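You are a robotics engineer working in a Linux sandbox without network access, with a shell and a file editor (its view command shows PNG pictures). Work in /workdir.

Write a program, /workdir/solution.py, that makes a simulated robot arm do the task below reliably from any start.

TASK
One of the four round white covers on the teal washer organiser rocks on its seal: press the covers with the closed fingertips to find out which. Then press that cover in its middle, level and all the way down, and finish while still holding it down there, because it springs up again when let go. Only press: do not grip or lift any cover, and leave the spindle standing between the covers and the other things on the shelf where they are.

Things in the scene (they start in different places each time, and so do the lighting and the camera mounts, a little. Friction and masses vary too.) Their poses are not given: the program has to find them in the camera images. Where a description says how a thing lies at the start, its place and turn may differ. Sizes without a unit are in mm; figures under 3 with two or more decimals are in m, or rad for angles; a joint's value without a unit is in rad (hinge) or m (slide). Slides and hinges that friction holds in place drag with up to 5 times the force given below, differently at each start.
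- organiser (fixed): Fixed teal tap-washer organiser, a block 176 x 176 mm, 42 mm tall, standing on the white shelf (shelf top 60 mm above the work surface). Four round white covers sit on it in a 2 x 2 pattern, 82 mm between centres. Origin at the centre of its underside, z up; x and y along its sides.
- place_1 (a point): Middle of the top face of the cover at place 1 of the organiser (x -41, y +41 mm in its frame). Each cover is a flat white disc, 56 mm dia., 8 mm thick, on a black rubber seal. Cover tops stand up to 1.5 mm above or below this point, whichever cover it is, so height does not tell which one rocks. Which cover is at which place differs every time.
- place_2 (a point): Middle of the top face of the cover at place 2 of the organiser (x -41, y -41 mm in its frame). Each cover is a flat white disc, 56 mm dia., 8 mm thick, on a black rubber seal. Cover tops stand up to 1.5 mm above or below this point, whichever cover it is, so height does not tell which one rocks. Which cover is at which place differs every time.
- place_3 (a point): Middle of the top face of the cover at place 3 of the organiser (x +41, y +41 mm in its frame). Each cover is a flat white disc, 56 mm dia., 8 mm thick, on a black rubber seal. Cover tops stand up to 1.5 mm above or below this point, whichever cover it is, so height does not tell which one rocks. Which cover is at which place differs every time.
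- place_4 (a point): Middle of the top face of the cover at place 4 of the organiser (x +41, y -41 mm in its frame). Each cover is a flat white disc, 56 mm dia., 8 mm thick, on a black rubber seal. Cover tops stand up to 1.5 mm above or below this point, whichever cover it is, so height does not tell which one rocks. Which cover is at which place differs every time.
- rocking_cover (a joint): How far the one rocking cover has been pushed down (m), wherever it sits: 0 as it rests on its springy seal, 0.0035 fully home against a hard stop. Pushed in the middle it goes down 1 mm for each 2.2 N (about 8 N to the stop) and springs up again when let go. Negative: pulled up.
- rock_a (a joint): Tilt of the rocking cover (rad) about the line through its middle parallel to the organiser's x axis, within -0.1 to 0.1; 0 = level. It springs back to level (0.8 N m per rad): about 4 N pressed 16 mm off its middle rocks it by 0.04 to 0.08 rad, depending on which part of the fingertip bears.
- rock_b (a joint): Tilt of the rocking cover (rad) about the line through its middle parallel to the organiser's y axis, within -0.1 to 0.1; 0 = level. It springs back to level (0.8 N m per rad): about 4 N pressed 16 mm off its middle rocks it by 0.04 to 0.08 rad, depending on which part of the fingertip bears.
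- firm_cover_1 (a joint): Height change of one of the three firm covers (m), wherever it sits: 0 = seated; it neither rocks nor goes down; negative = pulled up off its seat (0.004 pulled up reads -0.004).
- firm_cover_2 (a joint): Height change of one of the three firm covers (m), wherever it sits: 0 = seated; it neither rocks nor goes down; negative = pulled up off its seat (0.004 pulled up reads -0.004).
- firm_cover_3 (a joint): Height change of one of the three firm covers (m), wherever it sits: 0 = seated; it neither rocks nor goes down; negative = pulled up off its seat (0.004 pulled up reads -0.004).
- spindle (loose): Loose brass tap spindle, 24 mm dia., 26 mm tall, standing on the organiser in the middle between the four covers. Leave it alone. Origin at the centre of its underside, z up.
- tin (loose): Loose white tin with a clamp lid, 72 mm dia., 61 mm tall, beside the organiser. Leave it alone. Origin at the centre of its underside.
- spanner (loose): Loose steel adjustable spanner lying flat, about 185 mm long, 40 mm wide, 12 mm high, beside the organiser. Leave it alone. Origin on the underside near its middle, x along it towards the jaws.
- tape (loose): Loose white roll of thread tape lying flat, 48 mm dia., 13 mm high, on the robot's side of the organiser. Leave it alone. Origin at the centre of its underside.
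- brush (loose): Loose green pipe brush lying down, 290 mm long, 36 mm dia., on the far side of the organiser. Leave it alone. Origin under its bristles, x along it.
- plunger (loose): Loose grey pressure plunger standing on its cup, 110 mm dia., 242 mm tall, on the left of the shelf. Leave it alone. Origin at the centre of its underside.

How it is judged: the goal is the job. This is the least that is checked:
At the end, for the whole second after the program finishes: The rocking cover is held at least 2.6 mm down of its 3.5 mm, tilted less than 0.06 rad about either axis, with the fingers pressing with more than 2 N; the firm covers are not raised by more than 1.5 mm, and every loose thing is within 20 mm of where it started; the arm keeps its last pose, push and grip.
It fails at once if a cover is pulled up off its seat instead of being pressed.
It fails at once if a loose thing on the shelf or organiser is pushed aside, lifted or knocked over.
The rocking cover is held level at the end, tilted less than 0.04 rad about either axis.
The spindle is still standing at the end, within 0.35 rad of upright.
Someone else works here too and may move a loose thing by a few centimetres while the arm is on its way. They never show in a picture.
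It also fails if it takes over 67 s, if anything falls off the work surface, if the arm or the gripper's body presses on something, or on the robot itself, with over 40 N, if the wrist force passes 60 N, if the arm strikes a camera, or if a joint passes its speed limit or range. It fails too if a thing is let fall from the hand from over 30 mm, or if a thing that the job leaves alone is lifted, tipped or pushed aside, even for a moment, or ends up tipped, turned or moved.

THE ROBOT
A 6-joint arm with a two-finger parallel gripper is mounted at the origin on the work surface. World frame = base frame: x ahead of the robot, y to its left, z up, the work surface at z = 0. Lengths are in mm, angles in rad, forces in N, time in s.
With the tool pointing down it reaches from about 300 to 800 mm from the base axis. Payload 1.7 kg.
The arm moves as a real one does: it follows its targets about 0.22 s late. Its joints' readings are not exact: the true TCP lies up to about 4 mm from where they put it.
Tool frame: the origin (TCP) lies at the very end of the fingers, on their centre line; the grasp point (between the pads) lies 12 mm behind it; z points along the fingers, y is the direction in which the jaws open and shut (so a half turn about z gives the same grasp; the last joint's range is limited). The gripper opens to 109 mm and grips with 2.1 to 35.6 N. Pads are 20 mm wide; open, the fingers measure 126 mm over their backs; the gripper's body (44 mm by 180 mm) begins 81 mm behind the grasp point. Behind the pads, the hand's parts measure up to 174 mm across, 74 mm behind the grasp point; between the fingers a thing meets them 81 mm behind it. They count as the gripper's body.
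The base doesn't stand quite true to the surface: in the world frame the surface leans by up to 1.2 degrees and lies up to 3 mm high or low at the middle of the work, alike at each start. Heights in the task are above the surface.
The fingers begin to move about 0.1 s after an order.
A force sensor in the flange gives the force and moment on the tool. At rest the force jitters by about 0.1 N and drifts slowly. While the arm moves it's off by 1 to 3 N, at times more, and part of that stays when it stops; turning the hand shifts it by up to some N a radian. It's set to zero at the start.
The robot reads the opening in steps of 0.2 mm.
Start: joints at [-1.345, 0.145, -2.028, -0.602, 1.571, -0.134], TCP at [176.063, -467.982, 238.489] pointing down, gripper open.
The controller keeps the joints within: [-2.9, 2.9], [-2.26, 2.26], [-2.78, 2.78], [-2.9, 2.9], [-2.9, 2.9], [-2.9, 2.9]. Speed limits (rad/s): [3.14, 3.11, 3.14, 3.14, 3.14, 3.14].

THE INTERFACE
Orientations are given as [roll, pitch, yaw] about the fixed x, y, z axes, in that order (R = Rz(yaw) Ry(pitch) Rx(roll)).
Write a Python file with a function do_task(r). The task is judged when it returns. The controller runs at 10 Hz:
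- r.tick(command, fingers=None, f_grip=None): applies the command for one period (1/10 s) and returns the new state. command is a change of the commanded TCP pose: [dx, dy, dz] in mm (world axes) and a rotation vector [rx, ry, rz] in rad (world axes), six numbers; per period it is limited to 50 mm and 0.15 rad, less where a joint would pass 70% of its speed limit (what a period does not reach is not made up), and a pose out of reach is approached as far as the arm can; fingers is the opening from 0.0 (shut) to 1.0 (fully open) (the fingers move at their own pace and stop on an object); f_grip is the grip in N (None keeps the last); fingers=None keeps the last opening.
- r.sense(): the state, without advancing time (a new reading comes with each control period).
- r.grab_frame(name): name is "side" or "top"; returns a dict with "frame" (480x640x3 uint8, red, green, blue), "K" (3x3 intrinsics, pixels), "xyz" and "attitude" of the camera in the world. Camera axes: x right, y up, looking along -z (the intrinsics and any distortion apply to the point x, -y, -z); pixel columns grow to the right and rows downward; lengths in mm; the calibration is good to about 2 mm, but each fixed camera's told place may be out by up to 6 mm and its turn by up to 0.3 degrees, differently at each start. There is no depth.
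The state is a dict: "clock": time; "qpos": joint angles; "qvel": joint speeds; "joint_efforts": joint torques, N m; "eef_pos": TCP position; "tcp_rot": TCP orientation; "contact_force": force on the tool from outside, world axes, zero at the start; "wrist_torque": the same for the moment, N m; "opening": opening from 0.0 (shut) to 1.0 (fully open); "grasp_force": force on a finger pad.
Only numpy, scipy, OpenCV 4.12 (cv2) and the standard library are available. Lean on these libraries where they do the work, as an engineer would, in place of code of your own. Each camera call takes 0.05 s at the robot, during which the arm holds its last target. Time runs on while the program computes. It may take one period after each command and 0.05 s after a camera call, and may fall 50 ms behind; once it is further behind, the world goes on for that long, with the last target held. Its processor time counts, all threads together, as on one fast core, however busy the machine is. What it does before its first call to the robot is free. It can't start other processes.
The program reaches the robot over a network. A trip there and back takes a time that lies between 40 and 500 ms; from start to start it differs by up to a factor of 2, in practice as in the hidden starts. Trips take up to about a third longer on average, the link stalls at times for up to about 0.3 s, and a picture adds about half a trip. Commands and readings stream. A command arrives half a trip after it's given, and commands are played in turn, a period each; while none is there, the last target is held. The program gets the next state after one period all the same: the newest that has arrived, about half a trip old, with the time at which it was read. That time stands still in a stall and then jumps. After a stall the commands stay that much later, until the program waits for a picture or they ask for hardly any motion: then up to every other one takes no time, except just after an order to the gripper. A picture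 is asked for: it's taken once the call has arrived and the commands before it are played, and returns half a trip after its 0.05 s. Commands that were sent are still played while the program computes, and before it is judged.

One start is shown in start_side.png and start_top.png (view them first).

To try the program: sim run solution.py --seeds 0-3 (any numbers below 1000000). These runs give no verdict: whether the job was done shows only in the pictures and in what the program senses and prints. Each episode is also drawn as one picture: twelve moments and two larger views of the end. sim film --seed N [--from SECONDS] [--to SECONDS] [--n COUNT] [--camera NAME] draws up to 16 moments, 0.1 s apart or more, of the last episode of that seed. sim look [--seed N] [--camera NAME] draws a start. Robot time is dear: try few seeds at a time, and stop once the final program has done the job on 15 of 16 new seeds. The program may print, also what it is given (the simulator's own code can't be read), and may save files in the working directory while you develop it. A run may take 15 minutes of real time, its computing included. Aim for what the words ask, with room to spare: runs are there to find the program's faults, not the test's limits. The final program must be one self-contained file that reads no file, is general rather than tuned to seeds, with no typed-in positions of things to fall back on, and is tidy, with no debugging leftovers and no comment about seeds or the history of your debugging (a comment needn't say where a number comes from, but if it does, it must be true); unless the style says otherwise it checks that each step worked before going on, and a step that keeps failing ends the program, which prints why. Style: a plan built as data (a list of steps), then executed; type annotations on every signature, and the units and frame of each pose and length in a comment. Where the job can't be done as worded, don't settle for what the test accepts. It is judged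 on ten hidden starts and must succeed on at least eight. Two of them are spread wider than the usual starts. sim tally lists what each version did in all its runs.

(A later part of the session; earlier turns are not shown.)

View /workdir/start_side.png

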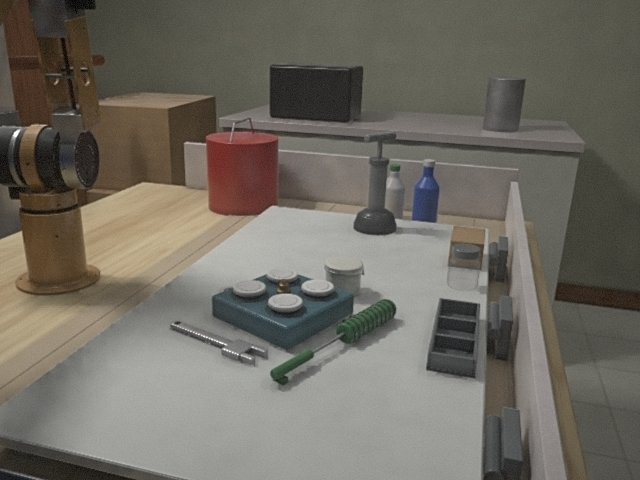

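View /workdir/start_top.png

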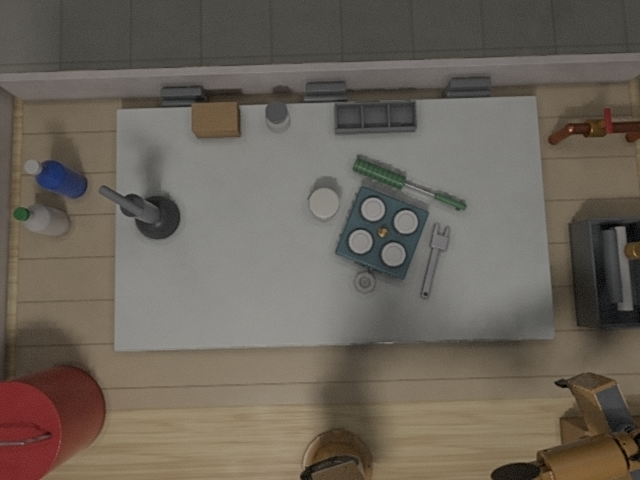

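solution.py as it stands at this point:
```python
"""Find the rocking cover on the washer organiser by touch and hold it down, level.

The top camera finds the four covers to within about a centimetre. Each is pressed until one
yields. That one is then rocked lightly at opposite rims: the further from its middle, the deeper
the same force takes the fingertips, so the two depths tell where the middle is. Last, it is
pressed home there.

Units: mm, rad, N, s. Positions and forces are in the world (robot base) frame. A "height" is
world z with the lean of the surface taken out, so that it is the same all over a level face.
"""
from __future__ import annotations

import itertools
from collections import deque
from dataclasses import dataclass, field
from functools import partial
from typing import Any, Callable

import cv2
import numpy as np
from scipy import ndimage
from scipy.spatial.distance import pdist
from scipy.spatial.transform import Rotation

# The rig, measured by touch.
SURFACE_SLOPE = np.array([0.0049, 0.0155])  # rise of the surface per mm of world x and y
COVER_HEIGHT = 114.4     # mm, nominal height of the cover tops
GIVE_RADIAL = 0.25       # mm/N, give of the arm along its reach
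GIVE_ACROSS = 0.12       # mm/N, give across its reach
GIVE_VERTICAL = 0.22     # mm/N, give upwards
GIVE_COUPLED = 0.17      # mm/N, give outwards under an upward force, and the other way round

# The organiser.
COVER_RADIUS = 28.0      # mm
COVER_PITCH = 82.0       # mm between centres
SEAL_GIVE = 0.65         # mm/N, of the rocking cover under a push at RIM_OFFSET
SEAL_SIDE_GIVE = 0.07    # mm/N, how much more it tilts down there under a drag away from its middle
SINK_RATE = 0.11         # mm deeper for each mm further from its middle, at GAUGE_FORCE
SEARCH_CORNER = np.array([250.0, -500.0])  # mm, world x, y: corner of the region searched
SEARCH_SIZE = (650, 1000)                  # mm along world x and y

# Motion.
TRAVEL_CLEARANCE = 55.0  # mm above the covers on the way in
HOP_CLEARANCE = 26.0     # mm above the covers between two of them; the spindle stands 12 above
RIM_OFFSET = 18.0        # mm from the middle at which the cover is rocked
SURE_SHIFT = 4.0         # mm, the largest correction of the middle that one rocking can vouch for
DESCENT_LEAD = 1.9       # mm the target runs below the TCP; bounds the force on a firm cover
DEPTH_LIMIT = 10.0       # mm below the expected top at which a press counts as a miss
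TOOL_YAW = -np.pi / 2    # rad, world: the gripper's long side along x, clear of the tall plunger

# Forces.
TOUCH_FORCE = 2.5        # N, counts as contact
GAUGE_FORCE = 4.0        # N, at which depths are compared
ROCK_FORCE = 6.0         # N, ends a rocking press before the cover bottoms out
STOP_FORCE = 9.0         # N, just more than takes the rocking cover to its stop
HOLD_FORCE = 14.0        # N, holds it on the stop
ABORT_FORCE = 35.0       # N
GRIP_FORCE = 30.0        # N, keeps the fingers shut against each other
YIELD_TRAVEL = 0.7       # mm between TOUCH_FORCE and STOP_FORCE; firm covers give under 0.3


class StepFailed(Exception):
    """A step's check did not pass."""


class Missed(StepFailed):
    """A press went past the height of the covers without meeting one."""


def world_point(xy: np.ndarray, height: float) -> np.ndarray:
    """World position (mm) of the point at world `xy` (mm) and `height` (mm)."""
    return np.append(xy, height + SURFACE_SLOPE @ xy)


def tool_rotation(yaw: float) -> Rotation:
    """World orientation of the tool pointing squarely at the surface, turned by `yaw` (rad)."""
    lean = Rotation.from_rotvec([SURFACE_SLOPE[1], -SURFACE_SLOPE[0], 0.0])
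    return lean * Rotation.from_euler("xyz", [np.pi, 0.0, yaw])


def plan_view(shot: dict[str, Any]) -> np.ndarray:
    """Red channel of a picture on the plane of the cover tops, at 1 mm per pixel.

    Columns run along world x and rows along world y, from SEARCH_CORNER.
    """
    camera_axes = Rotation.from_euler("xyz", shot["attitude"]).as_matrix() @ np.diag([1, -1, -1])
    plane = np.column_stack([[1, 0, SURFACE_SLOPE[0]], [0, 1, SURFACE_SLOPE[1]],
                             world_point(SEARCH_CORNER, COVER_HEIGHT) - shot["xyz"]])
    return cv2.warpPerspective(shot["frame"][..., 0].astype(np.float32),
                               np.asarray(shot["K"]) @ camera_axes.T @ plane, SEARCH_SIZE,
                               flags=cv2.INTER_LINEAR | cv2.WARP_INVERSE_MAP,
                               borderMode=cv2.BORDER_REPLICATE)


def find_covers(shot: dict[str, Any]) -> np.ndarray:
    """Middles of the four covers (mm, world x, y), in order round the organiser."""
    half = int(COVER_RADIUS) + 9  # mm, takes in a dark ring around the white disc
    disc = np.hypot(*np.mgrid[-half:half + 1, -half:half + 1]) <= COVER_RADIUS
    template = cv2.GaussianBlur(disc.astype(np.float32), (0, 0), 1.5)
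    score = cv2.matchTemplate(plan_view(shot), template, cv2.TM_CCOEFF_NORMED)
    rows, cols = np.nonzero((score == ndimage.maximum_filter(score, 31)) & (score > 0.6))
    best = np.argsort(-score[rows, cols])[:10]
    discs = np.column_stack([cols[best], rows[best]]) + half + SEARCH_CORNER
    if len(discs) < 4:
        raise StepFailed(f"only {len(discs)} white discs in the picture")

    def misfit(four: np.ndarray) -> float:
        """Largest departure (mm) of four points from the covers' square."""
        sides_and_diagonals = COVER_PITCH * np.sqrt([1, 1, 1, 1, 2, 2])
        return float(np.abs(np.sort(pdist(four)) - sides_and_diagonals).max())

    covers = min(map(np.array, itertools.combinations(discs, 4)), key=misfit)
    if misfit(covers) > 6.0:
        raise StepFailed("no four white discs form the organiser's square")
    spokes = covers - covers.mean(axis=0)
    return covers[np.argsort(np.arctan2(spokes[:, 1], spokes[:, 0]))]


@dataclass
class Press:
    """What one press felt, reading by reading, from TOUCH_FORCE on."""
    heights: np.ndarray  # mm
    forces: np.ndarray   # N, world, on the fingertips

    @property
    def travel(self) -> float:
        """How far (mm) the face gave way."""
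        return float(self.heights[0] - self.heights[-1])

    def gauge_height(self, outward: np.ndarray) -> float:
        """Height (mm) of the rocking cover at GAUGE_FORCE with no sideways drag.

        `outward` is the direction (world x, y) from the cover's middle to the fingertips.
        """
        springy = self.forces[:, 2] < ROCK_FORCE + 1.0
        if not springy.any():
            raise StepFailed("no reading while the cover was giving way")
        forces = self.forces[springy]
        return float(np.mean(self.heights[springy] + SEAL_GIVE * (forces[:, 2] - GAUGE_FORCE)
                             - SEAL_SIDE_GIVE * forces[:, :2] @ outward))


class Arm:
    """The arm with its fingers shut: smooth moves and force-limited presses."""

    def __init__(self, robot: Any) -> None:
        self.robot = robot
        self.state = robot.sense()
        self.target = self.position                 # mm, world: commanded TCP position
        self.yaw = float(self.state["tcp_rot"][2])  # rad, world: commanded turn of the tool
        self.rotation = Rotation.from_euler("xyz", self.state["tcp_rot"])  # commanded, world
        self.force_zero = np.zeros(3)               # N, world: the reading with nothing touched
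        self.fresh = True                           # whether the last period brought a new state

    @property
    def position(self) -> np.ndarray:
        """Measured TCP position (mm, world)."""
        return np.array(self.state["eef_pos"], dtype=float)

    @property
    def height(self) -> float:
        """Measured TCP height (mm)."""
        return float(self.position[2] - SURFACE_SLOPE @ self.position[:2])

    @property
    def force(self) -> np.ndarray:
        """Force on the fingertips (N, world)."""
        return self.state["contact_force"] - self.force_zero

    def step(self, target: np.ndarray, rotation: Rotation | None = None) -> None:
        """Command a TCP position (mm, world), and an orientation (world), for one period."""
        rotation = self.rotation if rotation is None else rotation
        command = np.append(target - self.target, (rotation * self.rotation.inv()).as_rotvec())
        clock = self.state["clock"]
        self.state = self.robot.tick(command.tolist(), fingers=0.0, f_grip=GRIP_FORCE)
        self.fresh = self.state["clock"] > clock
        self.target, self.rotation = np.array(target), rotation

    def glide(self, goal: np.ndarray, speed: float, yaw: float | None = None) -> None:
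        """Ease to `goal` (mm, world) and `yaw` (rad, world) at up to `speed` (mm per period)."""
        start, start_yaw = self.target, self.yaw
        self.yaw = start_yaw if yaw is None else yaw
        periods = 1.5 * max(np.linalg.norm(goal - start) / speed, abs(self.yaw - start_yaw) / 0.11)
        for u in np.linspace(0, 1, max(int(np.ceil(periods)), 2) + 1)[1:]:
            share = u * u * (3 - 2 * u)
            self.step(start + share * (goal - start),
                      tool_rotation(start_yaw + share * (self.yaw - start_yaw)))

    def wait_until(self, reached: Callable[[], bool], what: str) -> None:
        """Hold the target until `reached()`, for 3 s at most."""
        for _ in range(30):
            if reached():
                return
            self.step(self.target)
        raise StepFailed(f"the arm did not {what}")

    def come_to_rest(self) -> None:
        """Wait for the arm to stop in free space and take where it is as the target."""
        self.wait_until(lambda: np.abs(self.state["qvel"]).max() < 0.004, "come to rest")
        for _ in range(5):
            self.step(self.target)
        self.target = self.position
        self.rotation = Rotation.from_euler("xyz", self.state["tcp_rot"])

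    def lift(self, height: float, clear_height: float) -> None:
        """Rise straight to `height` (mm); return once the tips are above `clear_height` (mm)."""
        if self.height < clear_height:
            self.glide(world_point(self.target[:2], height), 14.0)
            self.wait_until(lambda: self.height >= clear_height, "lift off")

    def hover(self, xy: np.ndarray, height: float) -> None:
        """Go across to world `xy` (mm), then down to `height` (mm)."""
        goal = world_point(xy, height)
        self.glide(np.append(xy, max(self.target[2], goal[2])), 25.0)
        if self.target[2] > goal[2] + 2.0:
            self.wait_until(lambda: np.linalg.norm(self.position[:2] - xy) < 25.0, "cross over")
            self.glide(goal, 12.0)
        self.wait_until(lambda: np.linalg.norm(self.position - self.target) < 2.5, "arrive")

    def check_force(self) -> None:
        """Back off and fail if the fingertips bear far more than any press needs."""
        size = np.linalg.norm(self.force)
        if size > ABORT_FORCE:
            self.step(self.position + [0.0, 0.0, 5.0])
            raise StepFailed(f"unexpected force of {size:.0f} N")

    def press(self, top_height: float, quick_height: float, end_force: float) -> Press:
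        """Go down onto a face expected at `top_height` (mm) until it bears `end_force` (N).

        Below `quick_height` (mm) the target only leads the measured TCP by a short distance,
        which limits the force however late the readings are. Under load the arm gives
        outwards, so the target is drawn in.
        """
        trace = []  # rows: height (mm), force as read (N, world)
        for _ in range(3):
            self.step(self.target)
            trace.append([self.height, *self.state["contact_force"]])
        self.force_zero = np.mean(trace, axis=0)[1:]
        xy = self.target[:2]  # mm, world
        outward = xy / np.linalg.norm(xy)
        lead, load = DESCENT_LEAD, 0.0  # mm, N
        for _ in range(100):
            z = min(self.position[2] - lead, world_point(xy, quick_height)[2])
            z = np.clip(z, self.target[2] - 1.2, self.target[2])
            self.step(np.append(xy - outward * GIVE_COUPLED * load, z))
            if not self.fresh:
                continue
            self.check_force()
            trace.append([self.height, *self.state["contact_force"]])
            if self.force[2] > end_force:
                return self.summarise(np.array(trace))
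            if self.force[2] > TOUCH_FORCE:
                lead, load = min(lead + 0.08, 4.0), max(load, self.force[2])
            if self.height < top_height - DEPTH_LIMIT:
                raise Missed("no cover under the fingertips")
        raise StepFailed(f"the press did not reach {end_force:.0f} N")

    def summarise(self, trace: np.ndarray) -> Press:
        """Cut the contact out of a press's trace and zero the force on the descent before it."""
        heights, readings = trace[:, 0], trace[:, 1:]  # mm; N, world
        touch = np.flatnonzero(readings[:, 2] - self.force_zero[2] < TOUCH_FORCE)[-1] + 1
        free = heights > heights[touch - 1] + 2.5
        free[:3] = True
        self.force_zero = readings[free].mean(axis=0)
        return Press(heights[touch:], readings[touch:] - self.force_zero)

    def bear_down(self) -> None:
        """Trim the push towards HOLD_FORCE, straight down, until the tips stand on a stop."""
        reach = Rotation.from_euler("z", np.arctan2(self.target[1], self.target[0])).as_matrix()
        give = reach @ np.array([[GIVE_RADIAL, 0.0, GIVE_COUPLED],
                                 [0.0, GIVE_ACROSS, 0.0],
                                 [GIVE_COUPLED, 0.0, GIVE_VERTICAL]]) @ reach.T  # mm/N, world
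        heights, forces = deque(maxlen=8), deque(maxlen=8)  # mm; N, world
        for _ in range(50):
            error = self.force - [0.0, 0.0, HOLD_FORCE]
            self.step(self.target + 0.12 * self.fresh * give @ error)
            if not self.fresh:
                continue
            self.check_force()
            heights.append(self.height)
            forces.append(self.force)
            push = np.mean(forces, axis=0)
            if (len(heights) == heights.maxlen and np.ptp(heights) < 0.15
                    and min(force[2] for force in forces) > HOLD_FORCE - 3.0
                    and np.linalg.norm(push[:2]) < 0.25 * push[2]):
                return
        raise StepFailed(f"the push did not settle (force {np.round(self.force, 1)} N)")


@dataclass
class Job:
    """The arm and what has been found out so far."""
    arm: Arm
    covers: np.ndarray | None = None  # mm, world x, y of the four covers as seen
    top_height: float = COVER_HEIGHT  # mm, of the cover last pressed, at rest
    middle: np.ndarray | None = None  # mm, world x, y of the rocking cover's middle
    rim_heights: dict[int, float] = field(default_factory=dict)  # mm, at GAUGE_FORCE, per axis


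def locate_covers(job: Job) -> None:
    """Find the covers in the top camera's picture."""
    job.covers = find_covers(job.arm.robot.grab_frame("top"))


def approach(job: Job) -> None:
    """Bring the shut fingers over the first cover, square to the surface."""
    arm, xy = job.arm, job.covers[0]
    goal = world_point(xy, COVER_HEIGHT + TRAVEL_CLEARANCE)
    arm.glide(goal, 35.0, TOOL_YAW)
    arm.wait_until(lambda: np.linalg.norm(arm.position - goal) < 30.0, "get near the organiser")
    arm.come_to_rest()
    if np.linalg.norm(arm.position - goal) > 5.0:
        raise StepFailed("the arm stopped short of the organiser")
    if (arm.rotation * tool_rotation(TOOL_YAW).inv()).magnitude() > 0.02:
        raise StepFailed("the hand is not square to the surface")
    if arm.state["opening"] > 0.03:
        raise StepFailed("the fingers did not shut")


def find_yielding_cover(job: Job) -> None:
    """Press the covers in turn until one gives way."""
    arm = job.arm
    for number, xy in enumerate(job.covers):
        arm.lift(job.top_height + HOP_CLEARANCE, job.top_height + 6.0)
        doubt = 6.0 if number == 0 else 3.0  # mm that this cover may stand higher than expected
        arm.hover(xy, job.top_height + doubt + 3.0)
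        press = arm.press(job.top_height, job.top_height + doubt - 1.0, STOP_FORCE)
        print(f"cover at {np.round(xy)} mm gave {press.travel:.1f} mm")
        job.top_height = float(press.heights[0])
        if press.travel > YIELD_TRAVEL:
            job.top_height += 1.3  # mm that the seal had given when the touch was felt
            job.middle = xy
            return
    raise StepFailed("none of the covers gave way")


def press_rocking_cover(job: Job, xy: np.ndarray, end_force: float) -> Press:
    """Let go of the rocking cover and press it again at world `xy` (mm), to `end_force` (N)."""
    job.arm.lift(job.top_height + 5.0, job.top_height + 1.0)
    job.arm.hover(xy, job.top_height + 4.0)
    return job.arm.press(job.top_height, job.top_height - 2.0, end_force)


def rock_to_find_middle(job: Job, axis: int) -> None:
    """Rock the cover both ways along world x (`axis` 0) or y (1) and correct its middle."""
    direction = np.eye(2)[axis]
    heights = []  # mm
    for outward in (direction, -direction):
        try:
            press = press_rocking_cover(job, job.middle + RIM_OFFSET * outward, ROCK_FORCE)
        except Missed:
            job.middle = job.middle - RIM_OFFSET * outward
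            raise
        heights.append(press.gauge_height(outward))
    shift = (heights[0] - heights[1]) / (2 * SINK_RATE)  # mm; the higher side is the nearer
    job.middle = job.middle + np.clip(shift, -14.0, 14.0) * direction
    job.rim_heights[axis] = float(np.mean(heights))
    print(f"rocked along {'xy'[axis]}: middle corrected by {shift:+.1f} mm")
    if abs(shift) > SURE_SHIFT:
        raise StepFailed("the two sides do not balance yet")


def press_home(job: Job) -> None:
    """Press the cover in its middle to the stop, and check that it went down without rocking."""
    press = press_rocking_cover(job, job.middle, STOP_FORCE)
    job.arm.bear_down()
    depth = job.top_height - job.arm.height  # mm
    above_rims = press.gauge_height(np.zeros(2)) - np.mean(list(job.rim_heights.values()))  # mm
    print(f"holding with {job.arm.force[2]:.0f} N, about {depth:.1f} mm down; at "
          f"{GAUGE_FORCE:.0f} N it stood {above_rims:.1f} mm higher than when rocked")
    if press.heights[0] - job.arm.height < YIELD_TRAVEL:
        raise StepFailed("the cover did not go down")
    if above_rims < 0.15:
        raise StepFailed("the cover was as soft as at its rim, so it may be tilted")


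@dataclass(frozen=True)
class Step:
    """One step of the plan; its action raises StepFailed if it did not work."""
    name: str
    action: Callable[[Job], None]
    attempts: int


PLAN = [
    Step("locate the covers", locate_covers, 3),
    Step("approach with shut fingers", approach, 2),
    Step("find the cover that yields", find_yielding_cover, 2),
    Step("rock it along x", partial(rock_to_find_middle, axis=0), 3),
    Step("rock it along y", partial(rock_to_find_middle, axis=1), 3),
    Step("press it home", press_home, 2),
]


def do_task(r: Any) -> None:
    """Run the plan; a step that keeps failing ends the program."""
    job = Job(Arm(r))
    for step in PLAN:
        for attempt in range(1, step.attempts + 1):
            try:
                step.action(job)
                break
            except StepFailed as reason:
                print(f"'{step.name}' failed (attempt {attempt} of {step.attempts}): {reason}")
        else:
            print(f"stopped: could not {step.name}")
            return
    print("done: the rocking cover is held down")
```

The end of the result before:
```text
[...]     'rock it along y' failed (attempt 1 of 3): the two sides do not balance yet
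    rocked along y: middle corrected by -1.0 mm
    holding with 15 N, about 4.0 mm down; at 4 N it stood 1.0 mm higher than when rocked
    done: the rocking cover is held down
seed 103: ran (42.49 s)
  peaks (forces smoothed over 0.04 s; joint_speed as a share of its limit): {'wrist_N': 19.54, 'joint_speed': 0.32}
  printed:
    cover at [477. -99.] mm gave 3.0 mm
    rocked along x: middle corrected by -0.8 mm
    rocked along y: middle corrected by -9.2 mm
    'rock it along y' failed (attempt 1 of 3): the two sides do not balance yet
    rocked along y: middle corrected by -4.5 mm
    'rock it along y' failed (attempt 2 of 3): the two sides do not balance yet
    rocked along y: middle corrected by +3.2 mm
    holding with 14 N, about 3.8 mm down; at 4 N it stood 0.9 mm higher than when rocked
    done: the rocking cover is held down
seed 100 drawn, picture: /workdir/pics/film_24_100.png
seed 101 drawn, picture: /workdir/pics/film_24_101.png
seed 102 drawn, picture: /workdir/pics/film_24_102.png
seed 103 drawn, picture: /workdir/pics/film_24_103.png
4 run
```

```bash
cd /workdir; python3 - <<'E'
s=open('solution.py').read()
def rep(a,b):
    global s
    assert s.count(a)==1,a
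    s=s.replace(a,b)
rep("SINK_RATE = 0.11 ","SINK_RATE = 0.125")
rep("axis=0), 3)","axis=0), 4)");rep("axis=1), 3)","axis=1), 4)")
rep("# The rig, measured by touch.\n","# The rig's calibration.\n")
rep("GIVE_RADIAL = 0.25 ","\n# The arm's rough compliance.\nGIVE_RADIAL = 0.25 ")
open('solution.py','w').write(s)
E
sim run solution.py --seeds 200-207 | tee run1.txt
```

```text
seed 200: ran (39.21 s)
  peaks (forces smoothed over 0.04 s; joint_speed as a share of its limit): {'wrist_N': 21.29, 'joint_speed': 0.32}
  printed:
    cover at [477. -43.] mm gave 0.0 mm
    cover at [558. -37.] mm gave 2.2 mm
    rocked along x: middle corrected by +5.0 mm
    'rock it along x' failed (attempt 1 of 4): the two sides do not balance yet
    rocked along x: middle corrected by -2.3 mm
    rocked along y: middle corrected by +2.8 mm
    holding with 15 N, about 3.5 mm down; at 4 N it stood 0.9 mm higher than when rocked
    done: the rocking cover is held down
seed 201: ran (45.58 s)
  peaks (forces smoothed over 0.04 s; joint_speed as a share of its limit): {'wrist_N': 19.81, 'joint_speed': 0.3}
  printed:
    cover at [543. -97.] mm gave 0.0 mm
    cover at [ 625. -106.] mm gave 0.1 mm
    cover at [634. -25.] mm gave 1.9 mm
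    rocked along x: middle corrected by +0.1 mm
    rocked along y: middle corrected by -4.0 mm
    'rock it along y' failed (attempt 1 of 4): the two sides do not balance yet
    rocked along y: middle corrected by +0.5 mm
    holding with 15 N, about 3.3 mm down; at 4 N it stood 0.9 mm higher than when rocked
    done: the rocking cover is held down
seed 202: ran (37.13 s)
  peaks (forces smoothed over 0.04 s; joint_speed as a share of its limit): {'wrist_N': 19.43, 'joint_speed': 0.31}
  printed:
    cover at [ 507. -127.] mm gave 0.1 mm
    cover at [ 588. -143.] mm gave 0.0 mm
    cover at [604. -63.] mm gave 2.4 mm
    rocked along x: middle corrected by -1.7 mm
    rocked along y: middle corrected by +0.7 mm
    holding with 15 N, about 3.8 mm down; at 4 N it stood 1.0 mm higher than when rocked
    done: the rocking cover is held down
seed 203: ran (35.04 s)
  peaks (forces smoothed over 0.04 s; joint_speed as a share of its limit): {'wrist_N': 17.15, 'joint_speed': 0.3}
  printed:
    cover at [ 523. -154.] mm gave 2.4 mm
    rocked along x: middle corrected by +2.0 mm
    rocked along y: middle corrected by -8.3 mm
    'rock it along y' failed (attempt 1 of 4): the two sides do not balance yet
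    rocked along y: middle corrected by -1.8 mm
    holding with 14 N, about 3.5 mm down; at 4 N it stood 0.8 mm higher than when rocked
    done: the rocking cover is held down
seed 204: ran (43.87 s)
  peaks (forces smoothed over 0.04 s; joint_speed as a share of its limit): {'wrist_N': 21.35, 'joint_speed': 0.32}
  printed:
    cover at [511.  31.] mm gave 0.0 mm
    cover at [581. -11.] mm gave 0.0 mm
    cover at [622.  59.] mm gave 0.1 mm
    cover at [553. 101.] mm gave 2.9 mm
    rocked along x: middle corrected by -2.4 mm
    rocked along y: middle corrected by +2.3 mm
    holding with 15 N, about 4.3 mm down; at 4 N it stood 0.7 mm higher than when rocked
    done: the rocking cover is held down
seed 205: ran (44.94 s)
  peaks (forces smoothed over 0.04 s; joint_speed as a share of its limit): {'wrist_N': 23.79, 'joint_speed': 0.31}
  printed:
    cover at [ 479. -140.] mm gave 0.1 mm
    cover at [ 558. -162.] mm gave 0.1 mm
    cover at [581. -83.] mm gave 0.1 mm
    cover at [502. -61.] mm gave 2.4 mm
    rocked along x: middle corrected by -3.0 mm
    rocked along y: middle corrected by -4.6 mm
    'rock it along y' failed (attempt 1 of 4): the two sides do not balance yet
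    rocked along y: middle corrected by +1.2 mm
    holding with 14 N, about 3.8 mm down; at 4 N it stood 1.1 mm higher than when rocked
    done: the rocking cover is held down
seed 206: ran (29.33 s)
  peaks (forces smoothed over 0.04 s; joint_speed as a share of its limit): {'wrist_N': 17.49, 'joint_speed': 0.31}
  printed:
    cover at [533. -80.] mm gave 2.2 mm
    rocked along x: middle corrected by +2.0 mm
    rocked along y: middle corrected by -3.7 mm
    holding with 13 N, about 3.5 mm down; at 4 N it stood 1.0 mm higher than when rocked
    done: the rocking cover is held down
seed 207: ran (30.52 s)
  peaks (forces smoothed over 0.04 s; joint_speed as a share of its limit): {'wrist_N': 22.74, 'joint_speed': 0.34}
  printed:
    cover at [422. -28.] mm gave 0.1 mm
    cover at [504. -37.] mm gave 2.1 mm
    rocked along x: middle corrected by +2.3 mm
    rocked along y: middle corrected by -1.0 mm
    holding with 14 N, about 3.4 mm down; at 4 N it stood 1.5 mm higher than when rocked
    done: the rocking cover is held down
seed 200 drawn, picture: /workdir/pics/film_32_200.png
seed 201 drawn, picture: /workdir/pics/film_32_201.png
seed 202 drawn, picture: /workdir/pics/film_32_202.png
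seed 203 drawn, picture: /workdir/pics/film_32_203.png
seed 204 drawn, picture: /workdir/pics/film_32_204.png
seed 205 drawn, picture: /workdir/pics/film_32_205.png
seed 206 drawn, picture: /workdir/pics/film_32_206.png
seed 207 drawn, picture: /workdir/pics/film_32_207.png
8 run
```

```bash
cd /workdir; cat > mont.py <<'E'
import sys,glob,subprocess,cv2,numpy as np
rows=[]
for s in sys.argv[1:]:
    f=cv2.imread(sorted(glob.glob(f'pics/film_*_{s}.png'))[-1])
    p=subprocess.run(['sim','look','--seed',s,'--camera','top'],capture_output=True,text=True).stdout.split()[-1]
    a=cv2.resize(cv2.imread(p),(600,450))[110:320,70:480]; b=f[675:,:600][110:320,70:480]
    side=cv2.resize(f[675:,600:][170:345,170:450],(336,210),interpolation=cv2.INTER_CUBIC)
    r=np.hstack([a,b,side]); cv2.putText(r,s,(3,15),0,.5,(0,255,255)); rows.append(r)
cv2.imwrite('b.png',cv2.resize(np.vstack(rows),None,fx=1.2,fy=1.2,interpolation=cv2.INTER_CUBIC))
E
python3 mont.py 200 201 202 203 204 205 206 207
```

View /workdir/b.png

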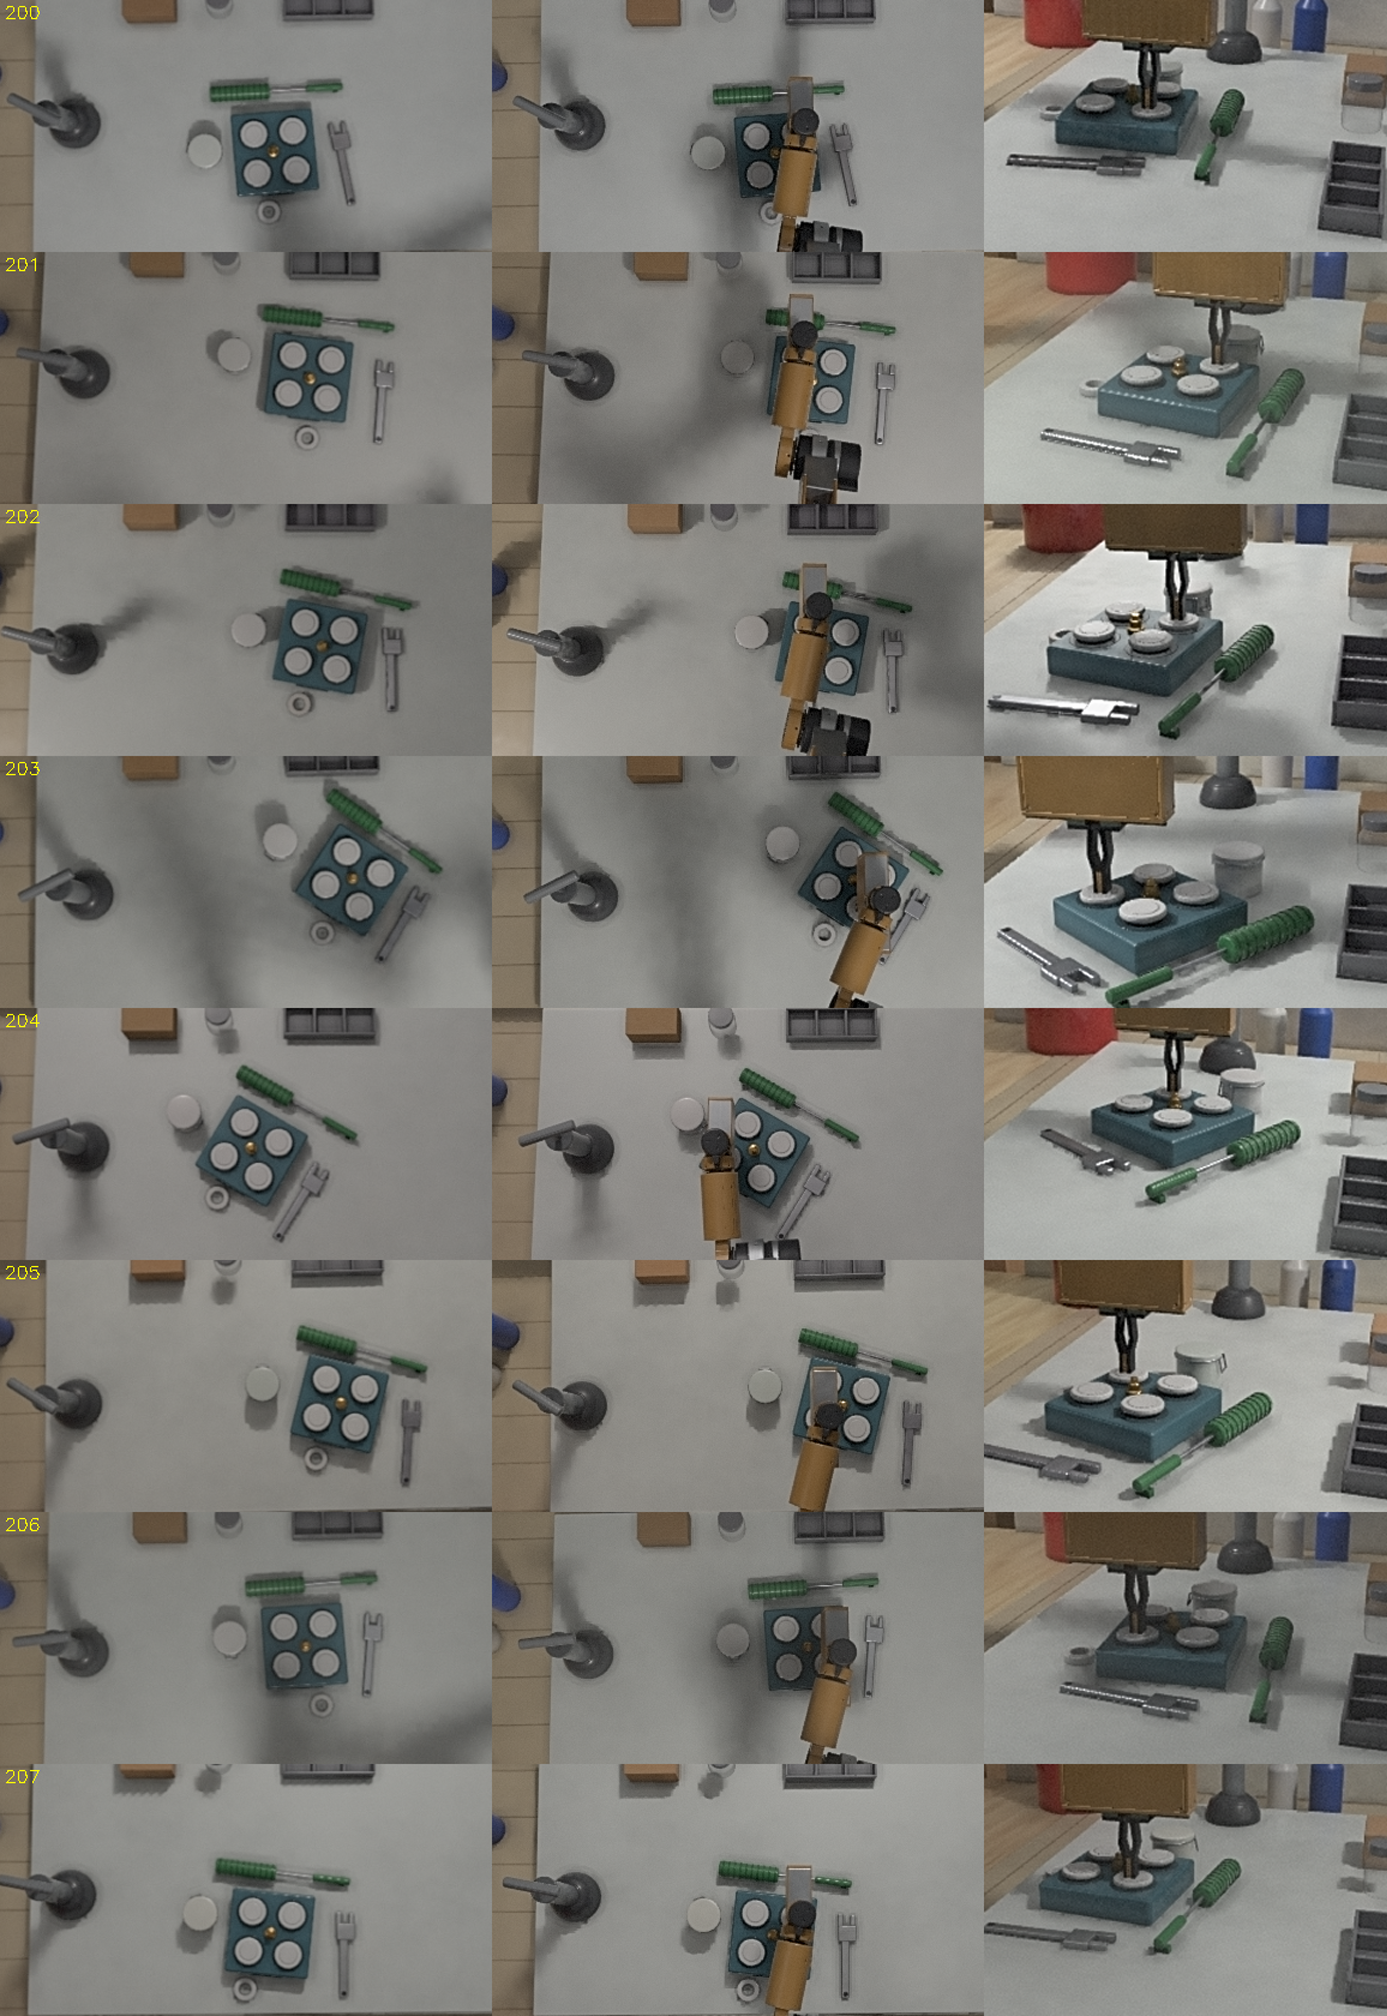

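```bash
cd /workdir; sim run solution.py --seeds 208-215 | grep -v drawn; python3 mont.py 208 209 210 211 212 213 214 215; sim tally | tail -15
```

View /workdir/b.png

```text
seed 208: ran (45.48 s)
  peaks (forces smoothed over 0.04 s; joint_speed as a share of its limit): {'wrist_N': 17.75, 'joint_speed': 0.3}
  printed:
    cover at [574.  79.] mm gave 0.1 mm
    cover at [642. 124.] mm gave 0.0 mm
    cover at [596. 192.] mm gave 2.5 mm
    rocked along x: middle corrected by +4.8 mm
    'rock it along x' failed (attempt 1 of 4): the two sides do not balance yet
    rocked along x: middle corrected by -0.3 mm
    rocked along y: middle corrected by +0.3 mm
    holding with 14 N, about 3.8 mm down; at 4 N it stood 0.9 mm higher than when rocked
    done: the rocking cover is held down
seed 209: ran (34.16 s)
  peaks (forces smoothed over 0.04 s; joint_speed as a share of its limit): {'wrist_N': 19.57, 'joint_speed': 0.28}
  printed:
    cover at [ 551. -129.] mm gave 0.1 mm
    cover at [ 630. -150.] mm gave 2.3 mm
    rocked along x: middle corrected by -3.6 mm
    rocked along y: middle corrected by +3.0 mm
    holding with 14 N, about 3.8 mm down; at 4 N it stood 1.2 mm higher than when rocked
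    done: the rocking cover is held down
seed 210: ran (35.33 s)
  peaks (forces smoothed over 0.04 s; joint_speed as a share of its limit): {'wrist_N': 17.72, 'joint_speed': 0.32}
  printed:
    cover at [488. -98.] mm gave 1.8 mm
    rocked along x: middle corrected by +0.3 mm
    rocked along y: middle corrected by +5.3 mm
    'rock it along y' failed (attempt 1 of 4): the two sides do not balance yet
    rocked along y: middle corrected by +1.0 mm
    holding with 14 N, about 3.1 mm down; at 4 N it stood 1.0 mm higher than when rocked
    done: the rocking cover is held down
seed 211: ran (46.12 s)
  peaks (forces smoothed over 0.04 s; joint_speed as a share of its limit): {'wrist_N': 20.01, 'joint_speed': 0.29}
  printed:
    cover at [582. -72.] mm gave 0.0 mm
    cover at [663. -67.] mm gave 0.1 mm
    cover at [658.  15.] mm gave 2.3 mm
    rocked along x: middle corrected by +8.1 mm
    'rock it along x' failed (attempt 1 of 4): the two sides do not balance yet
    rocked along x: middle corrected by +0.1 mm
    rocked along y: middle corrected by -2.2 mm
    holding with 15 N, about 3.5 mm down; at 4 N it stood 0.6 mm higher than when rocked
    done: the rocking cover is held down
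seed 212: ran (36.51 s)
  peaks (forces smoothed over 0.04 s; joint_speed as a share of its limit): {'wrist_N': 18.5, 'joint_speed': 0.29}
  printed:
    cover at [ 561. -121.] mm gave 0.0 mm
    cover at [ 643. -131.] mm gave 0.0 mm
    cover at [652. -49.] mm gave 2.6 mm
    rocked along x: middle corrected by -2.6 mm
    rocked along y: middle corrected by -2.1 mm
    holding with 14 N, about 4.1 mm down; at 4 N it stood 0.5 mm higher than when rocked
    done: the rocking cover is held down
seed 213: ran (44.81 s)
  peaks (forces smoothed over 0.04 s; joint_speed as a share of its limit): {'wrist_N': 20.23, 'joint_speed': 0.31}
  printed:
    cover at [545. -59.] mm gave 0.1 mm
    cover at [626. -52.] mm gave 0.0 mm
    cover at [620.  30.] mm gave 2.7 mm
    rocked along x: middle corrected by +2.1 mm
    rocked along y: middle corrected by -7.1 mm
    'rock it along y' failed (attempt 1 of 4): the two sides do not balance yet
    rocked along y: middle corrected by -0.7 mm
    holding with 14 N, about 3.9 mm down; at 4 N it stood 0.8 mm higher than when rocked
    done: the rocking cover is held down
seed 214: ran (33.77 s)
  peaks (forces smoothed over 0.04 s; joint_speed as a share of its limit): {'wrist_N': 21.69, 'joint_speed': 0.33}
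  printed:
    cover at [493.  14.] mm gave 0.0 mm
    cover at [553. -42.] mm gave 2.0 mm
    rocked along x: middle corrected by +3.6 mm
    rocked along y: middle corrected by -1.2 mm
    holding with 15 N, about 3.4 mm down; at 4 N it stood 1.6 mm higher than when rocked
    done: the rocking cover is held down
seed 215: ran (34.83 s)
  peaks (forces smoothed over 0.04 s; joint_speed as a share of its limit): {'wrist_N': 18.58, 'joint_speed': 0.3}
  printed:
    cover at [ 510. -151.] mm gave 2.4 mm
    rocked along x: middle corrected by +1.8 mm
    rocked along y: middle corrected by -5.3 mm
    'rock it along y' failed (attempt 1 of 4): the two sides do not balance yet
    rocked along y: middle corrected by +0.8 mm
    holding with 14 N, about 3.7 mm down; at 4 N it stood 1.2 mm higher than when rocked
    done: the rocking cover is held down
8 run
version 1, grab.py: 2 runs, on seeds 0-1; peak wrist force 0 N, highest fall 0 mm, largest shift of a thing to be left alone 0 mm
version 2, ex1.py: 1 runs, on seeds 1; peak wrist force 21 N, highest fall 0 mm, largest shift of a thing to be left alone 0 mm
version 3, ex2.py: 1 runs, on seeds 0; peak wrist force 30 N, highest fall 0 mm, largest shift of a thing to be left alone 0 mm
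version 4, ex3.py: 2 runs, on seeds 1,5; peak wrist force 24 N, highest fall 0 mm, largest shift of a thing to be left alone 0 mm
version 5, dev.py: 3 runs, on seeds 0-2; peak wrist force 23 N, highest fall 0 mm, largest shift of a thing to be left alone 0 mm
version 6, dev.py: 6 runs, on seeds 3-8; peak wrist force 22 N, highest fall 0 mm, largest shift of a thing to be left alone 0 mm
version 7, dev.py: 5 runs, on seeds 0-2,6-7; peak wrist force 23 N, highest fall 0 mm, largest shift of a thing to be left alone 0 mm
version 8, solution.py: 4 runs, on seeds 100-103; peak wrist force 21 N, highest fall 0 mm, largest shift of a thing to be left alone 0 mm
version 9, solution.py as it stands: 16 runs, on seeds 200-215; peak wrist force 24 N, highest fall 0 mm, largest shift of a thing to be left alone 0 mm
```

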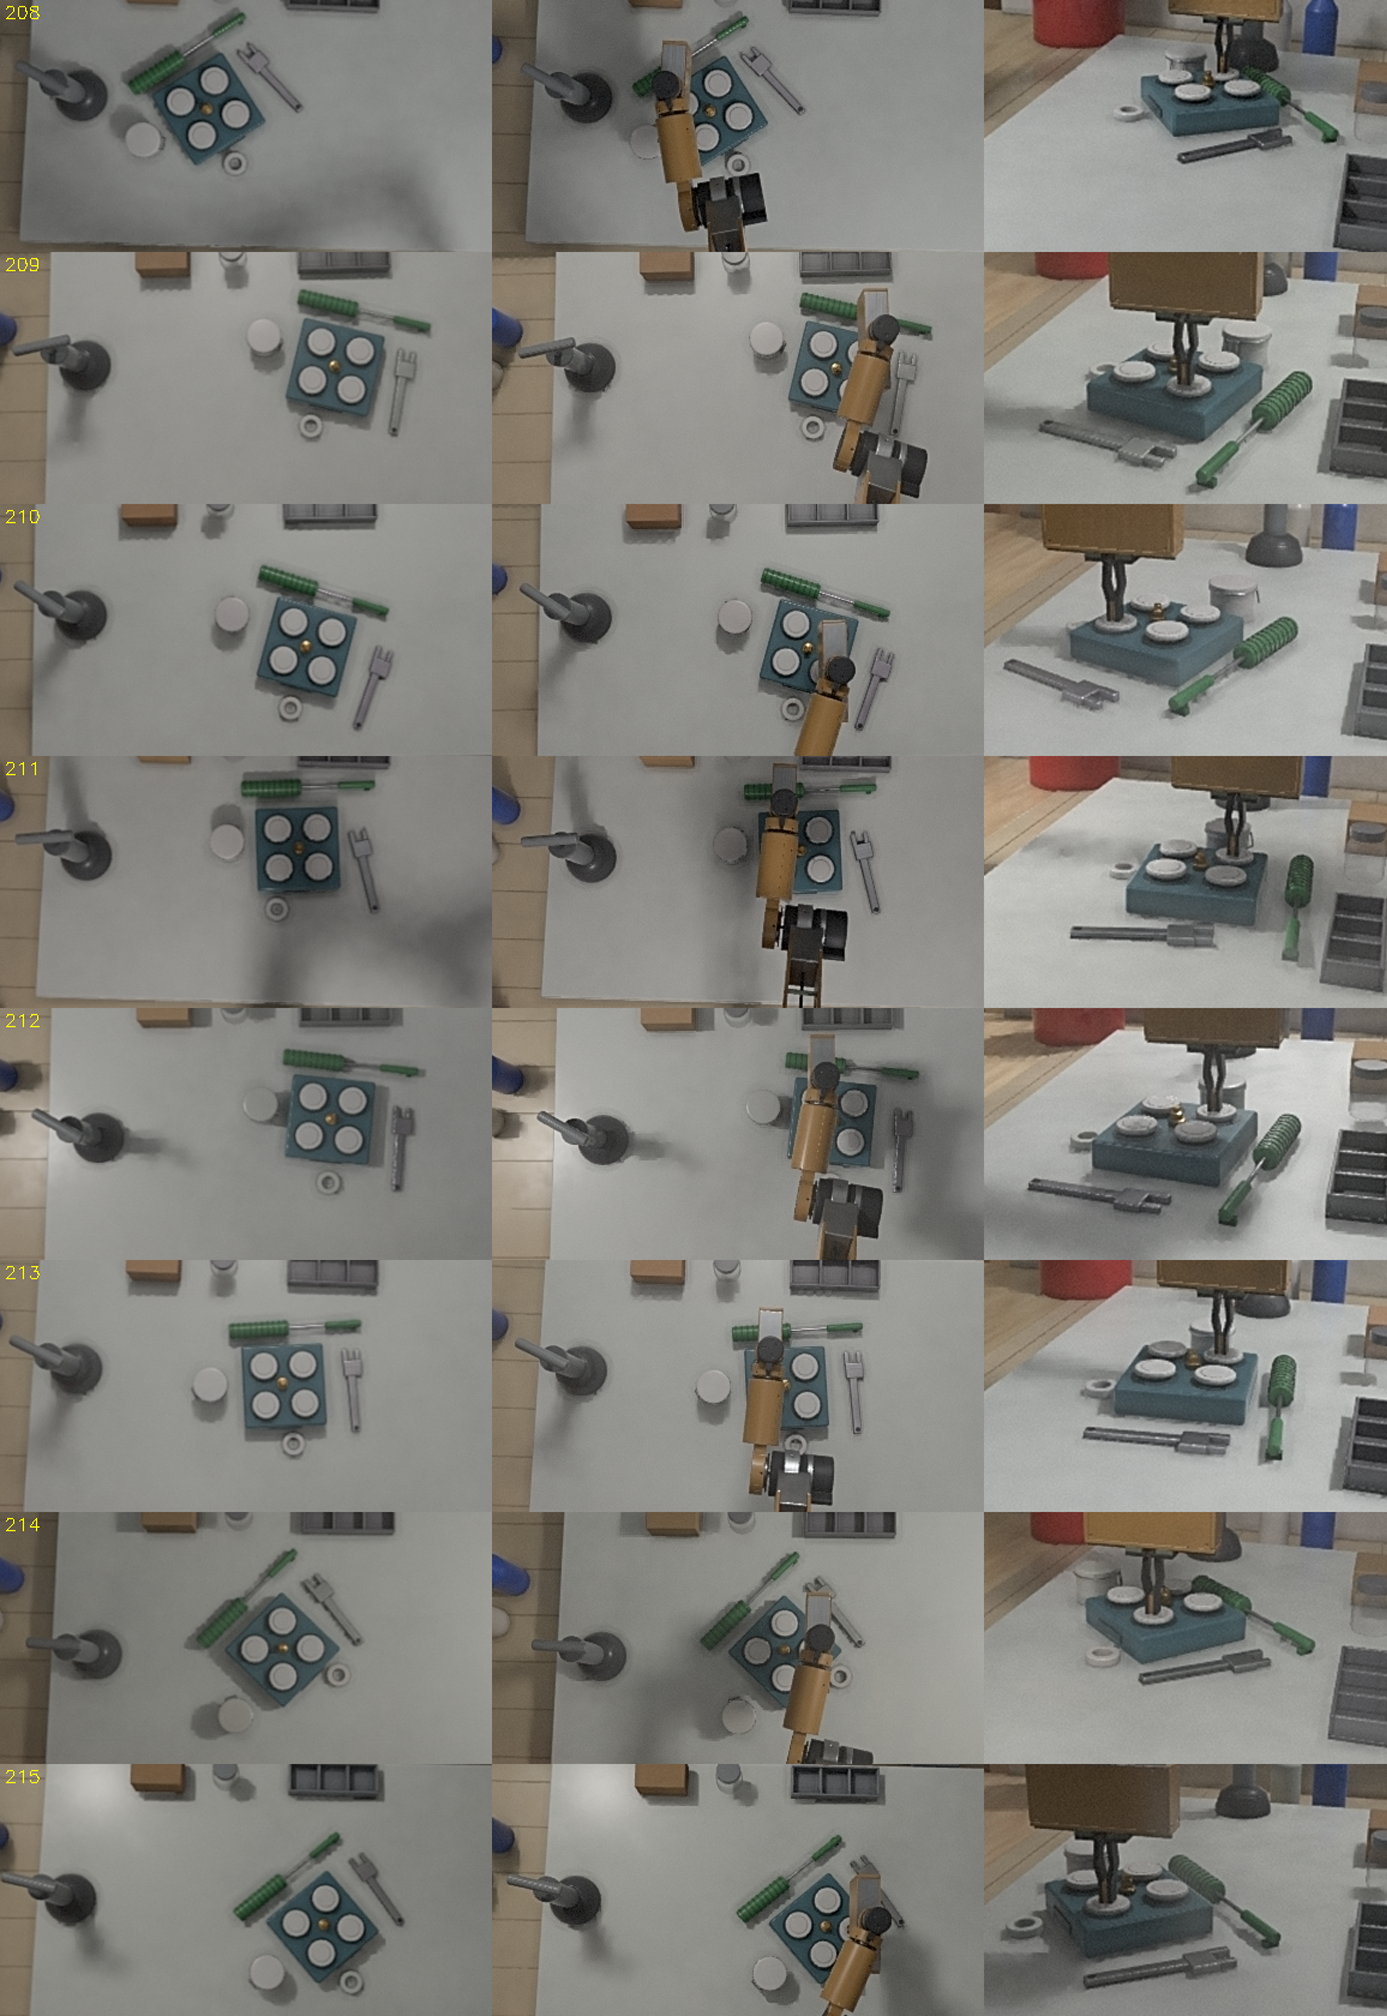

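```bash
cd /workdir; rm -rf grab.py vis.py core.py ex?.py ev*.py an*.py pr.py show.py mont.py tail.py dev.py a.png b.png run1.txt data __pycache__; ls
```

```text
pics
solution.py
start_side.png
start_top.png
```

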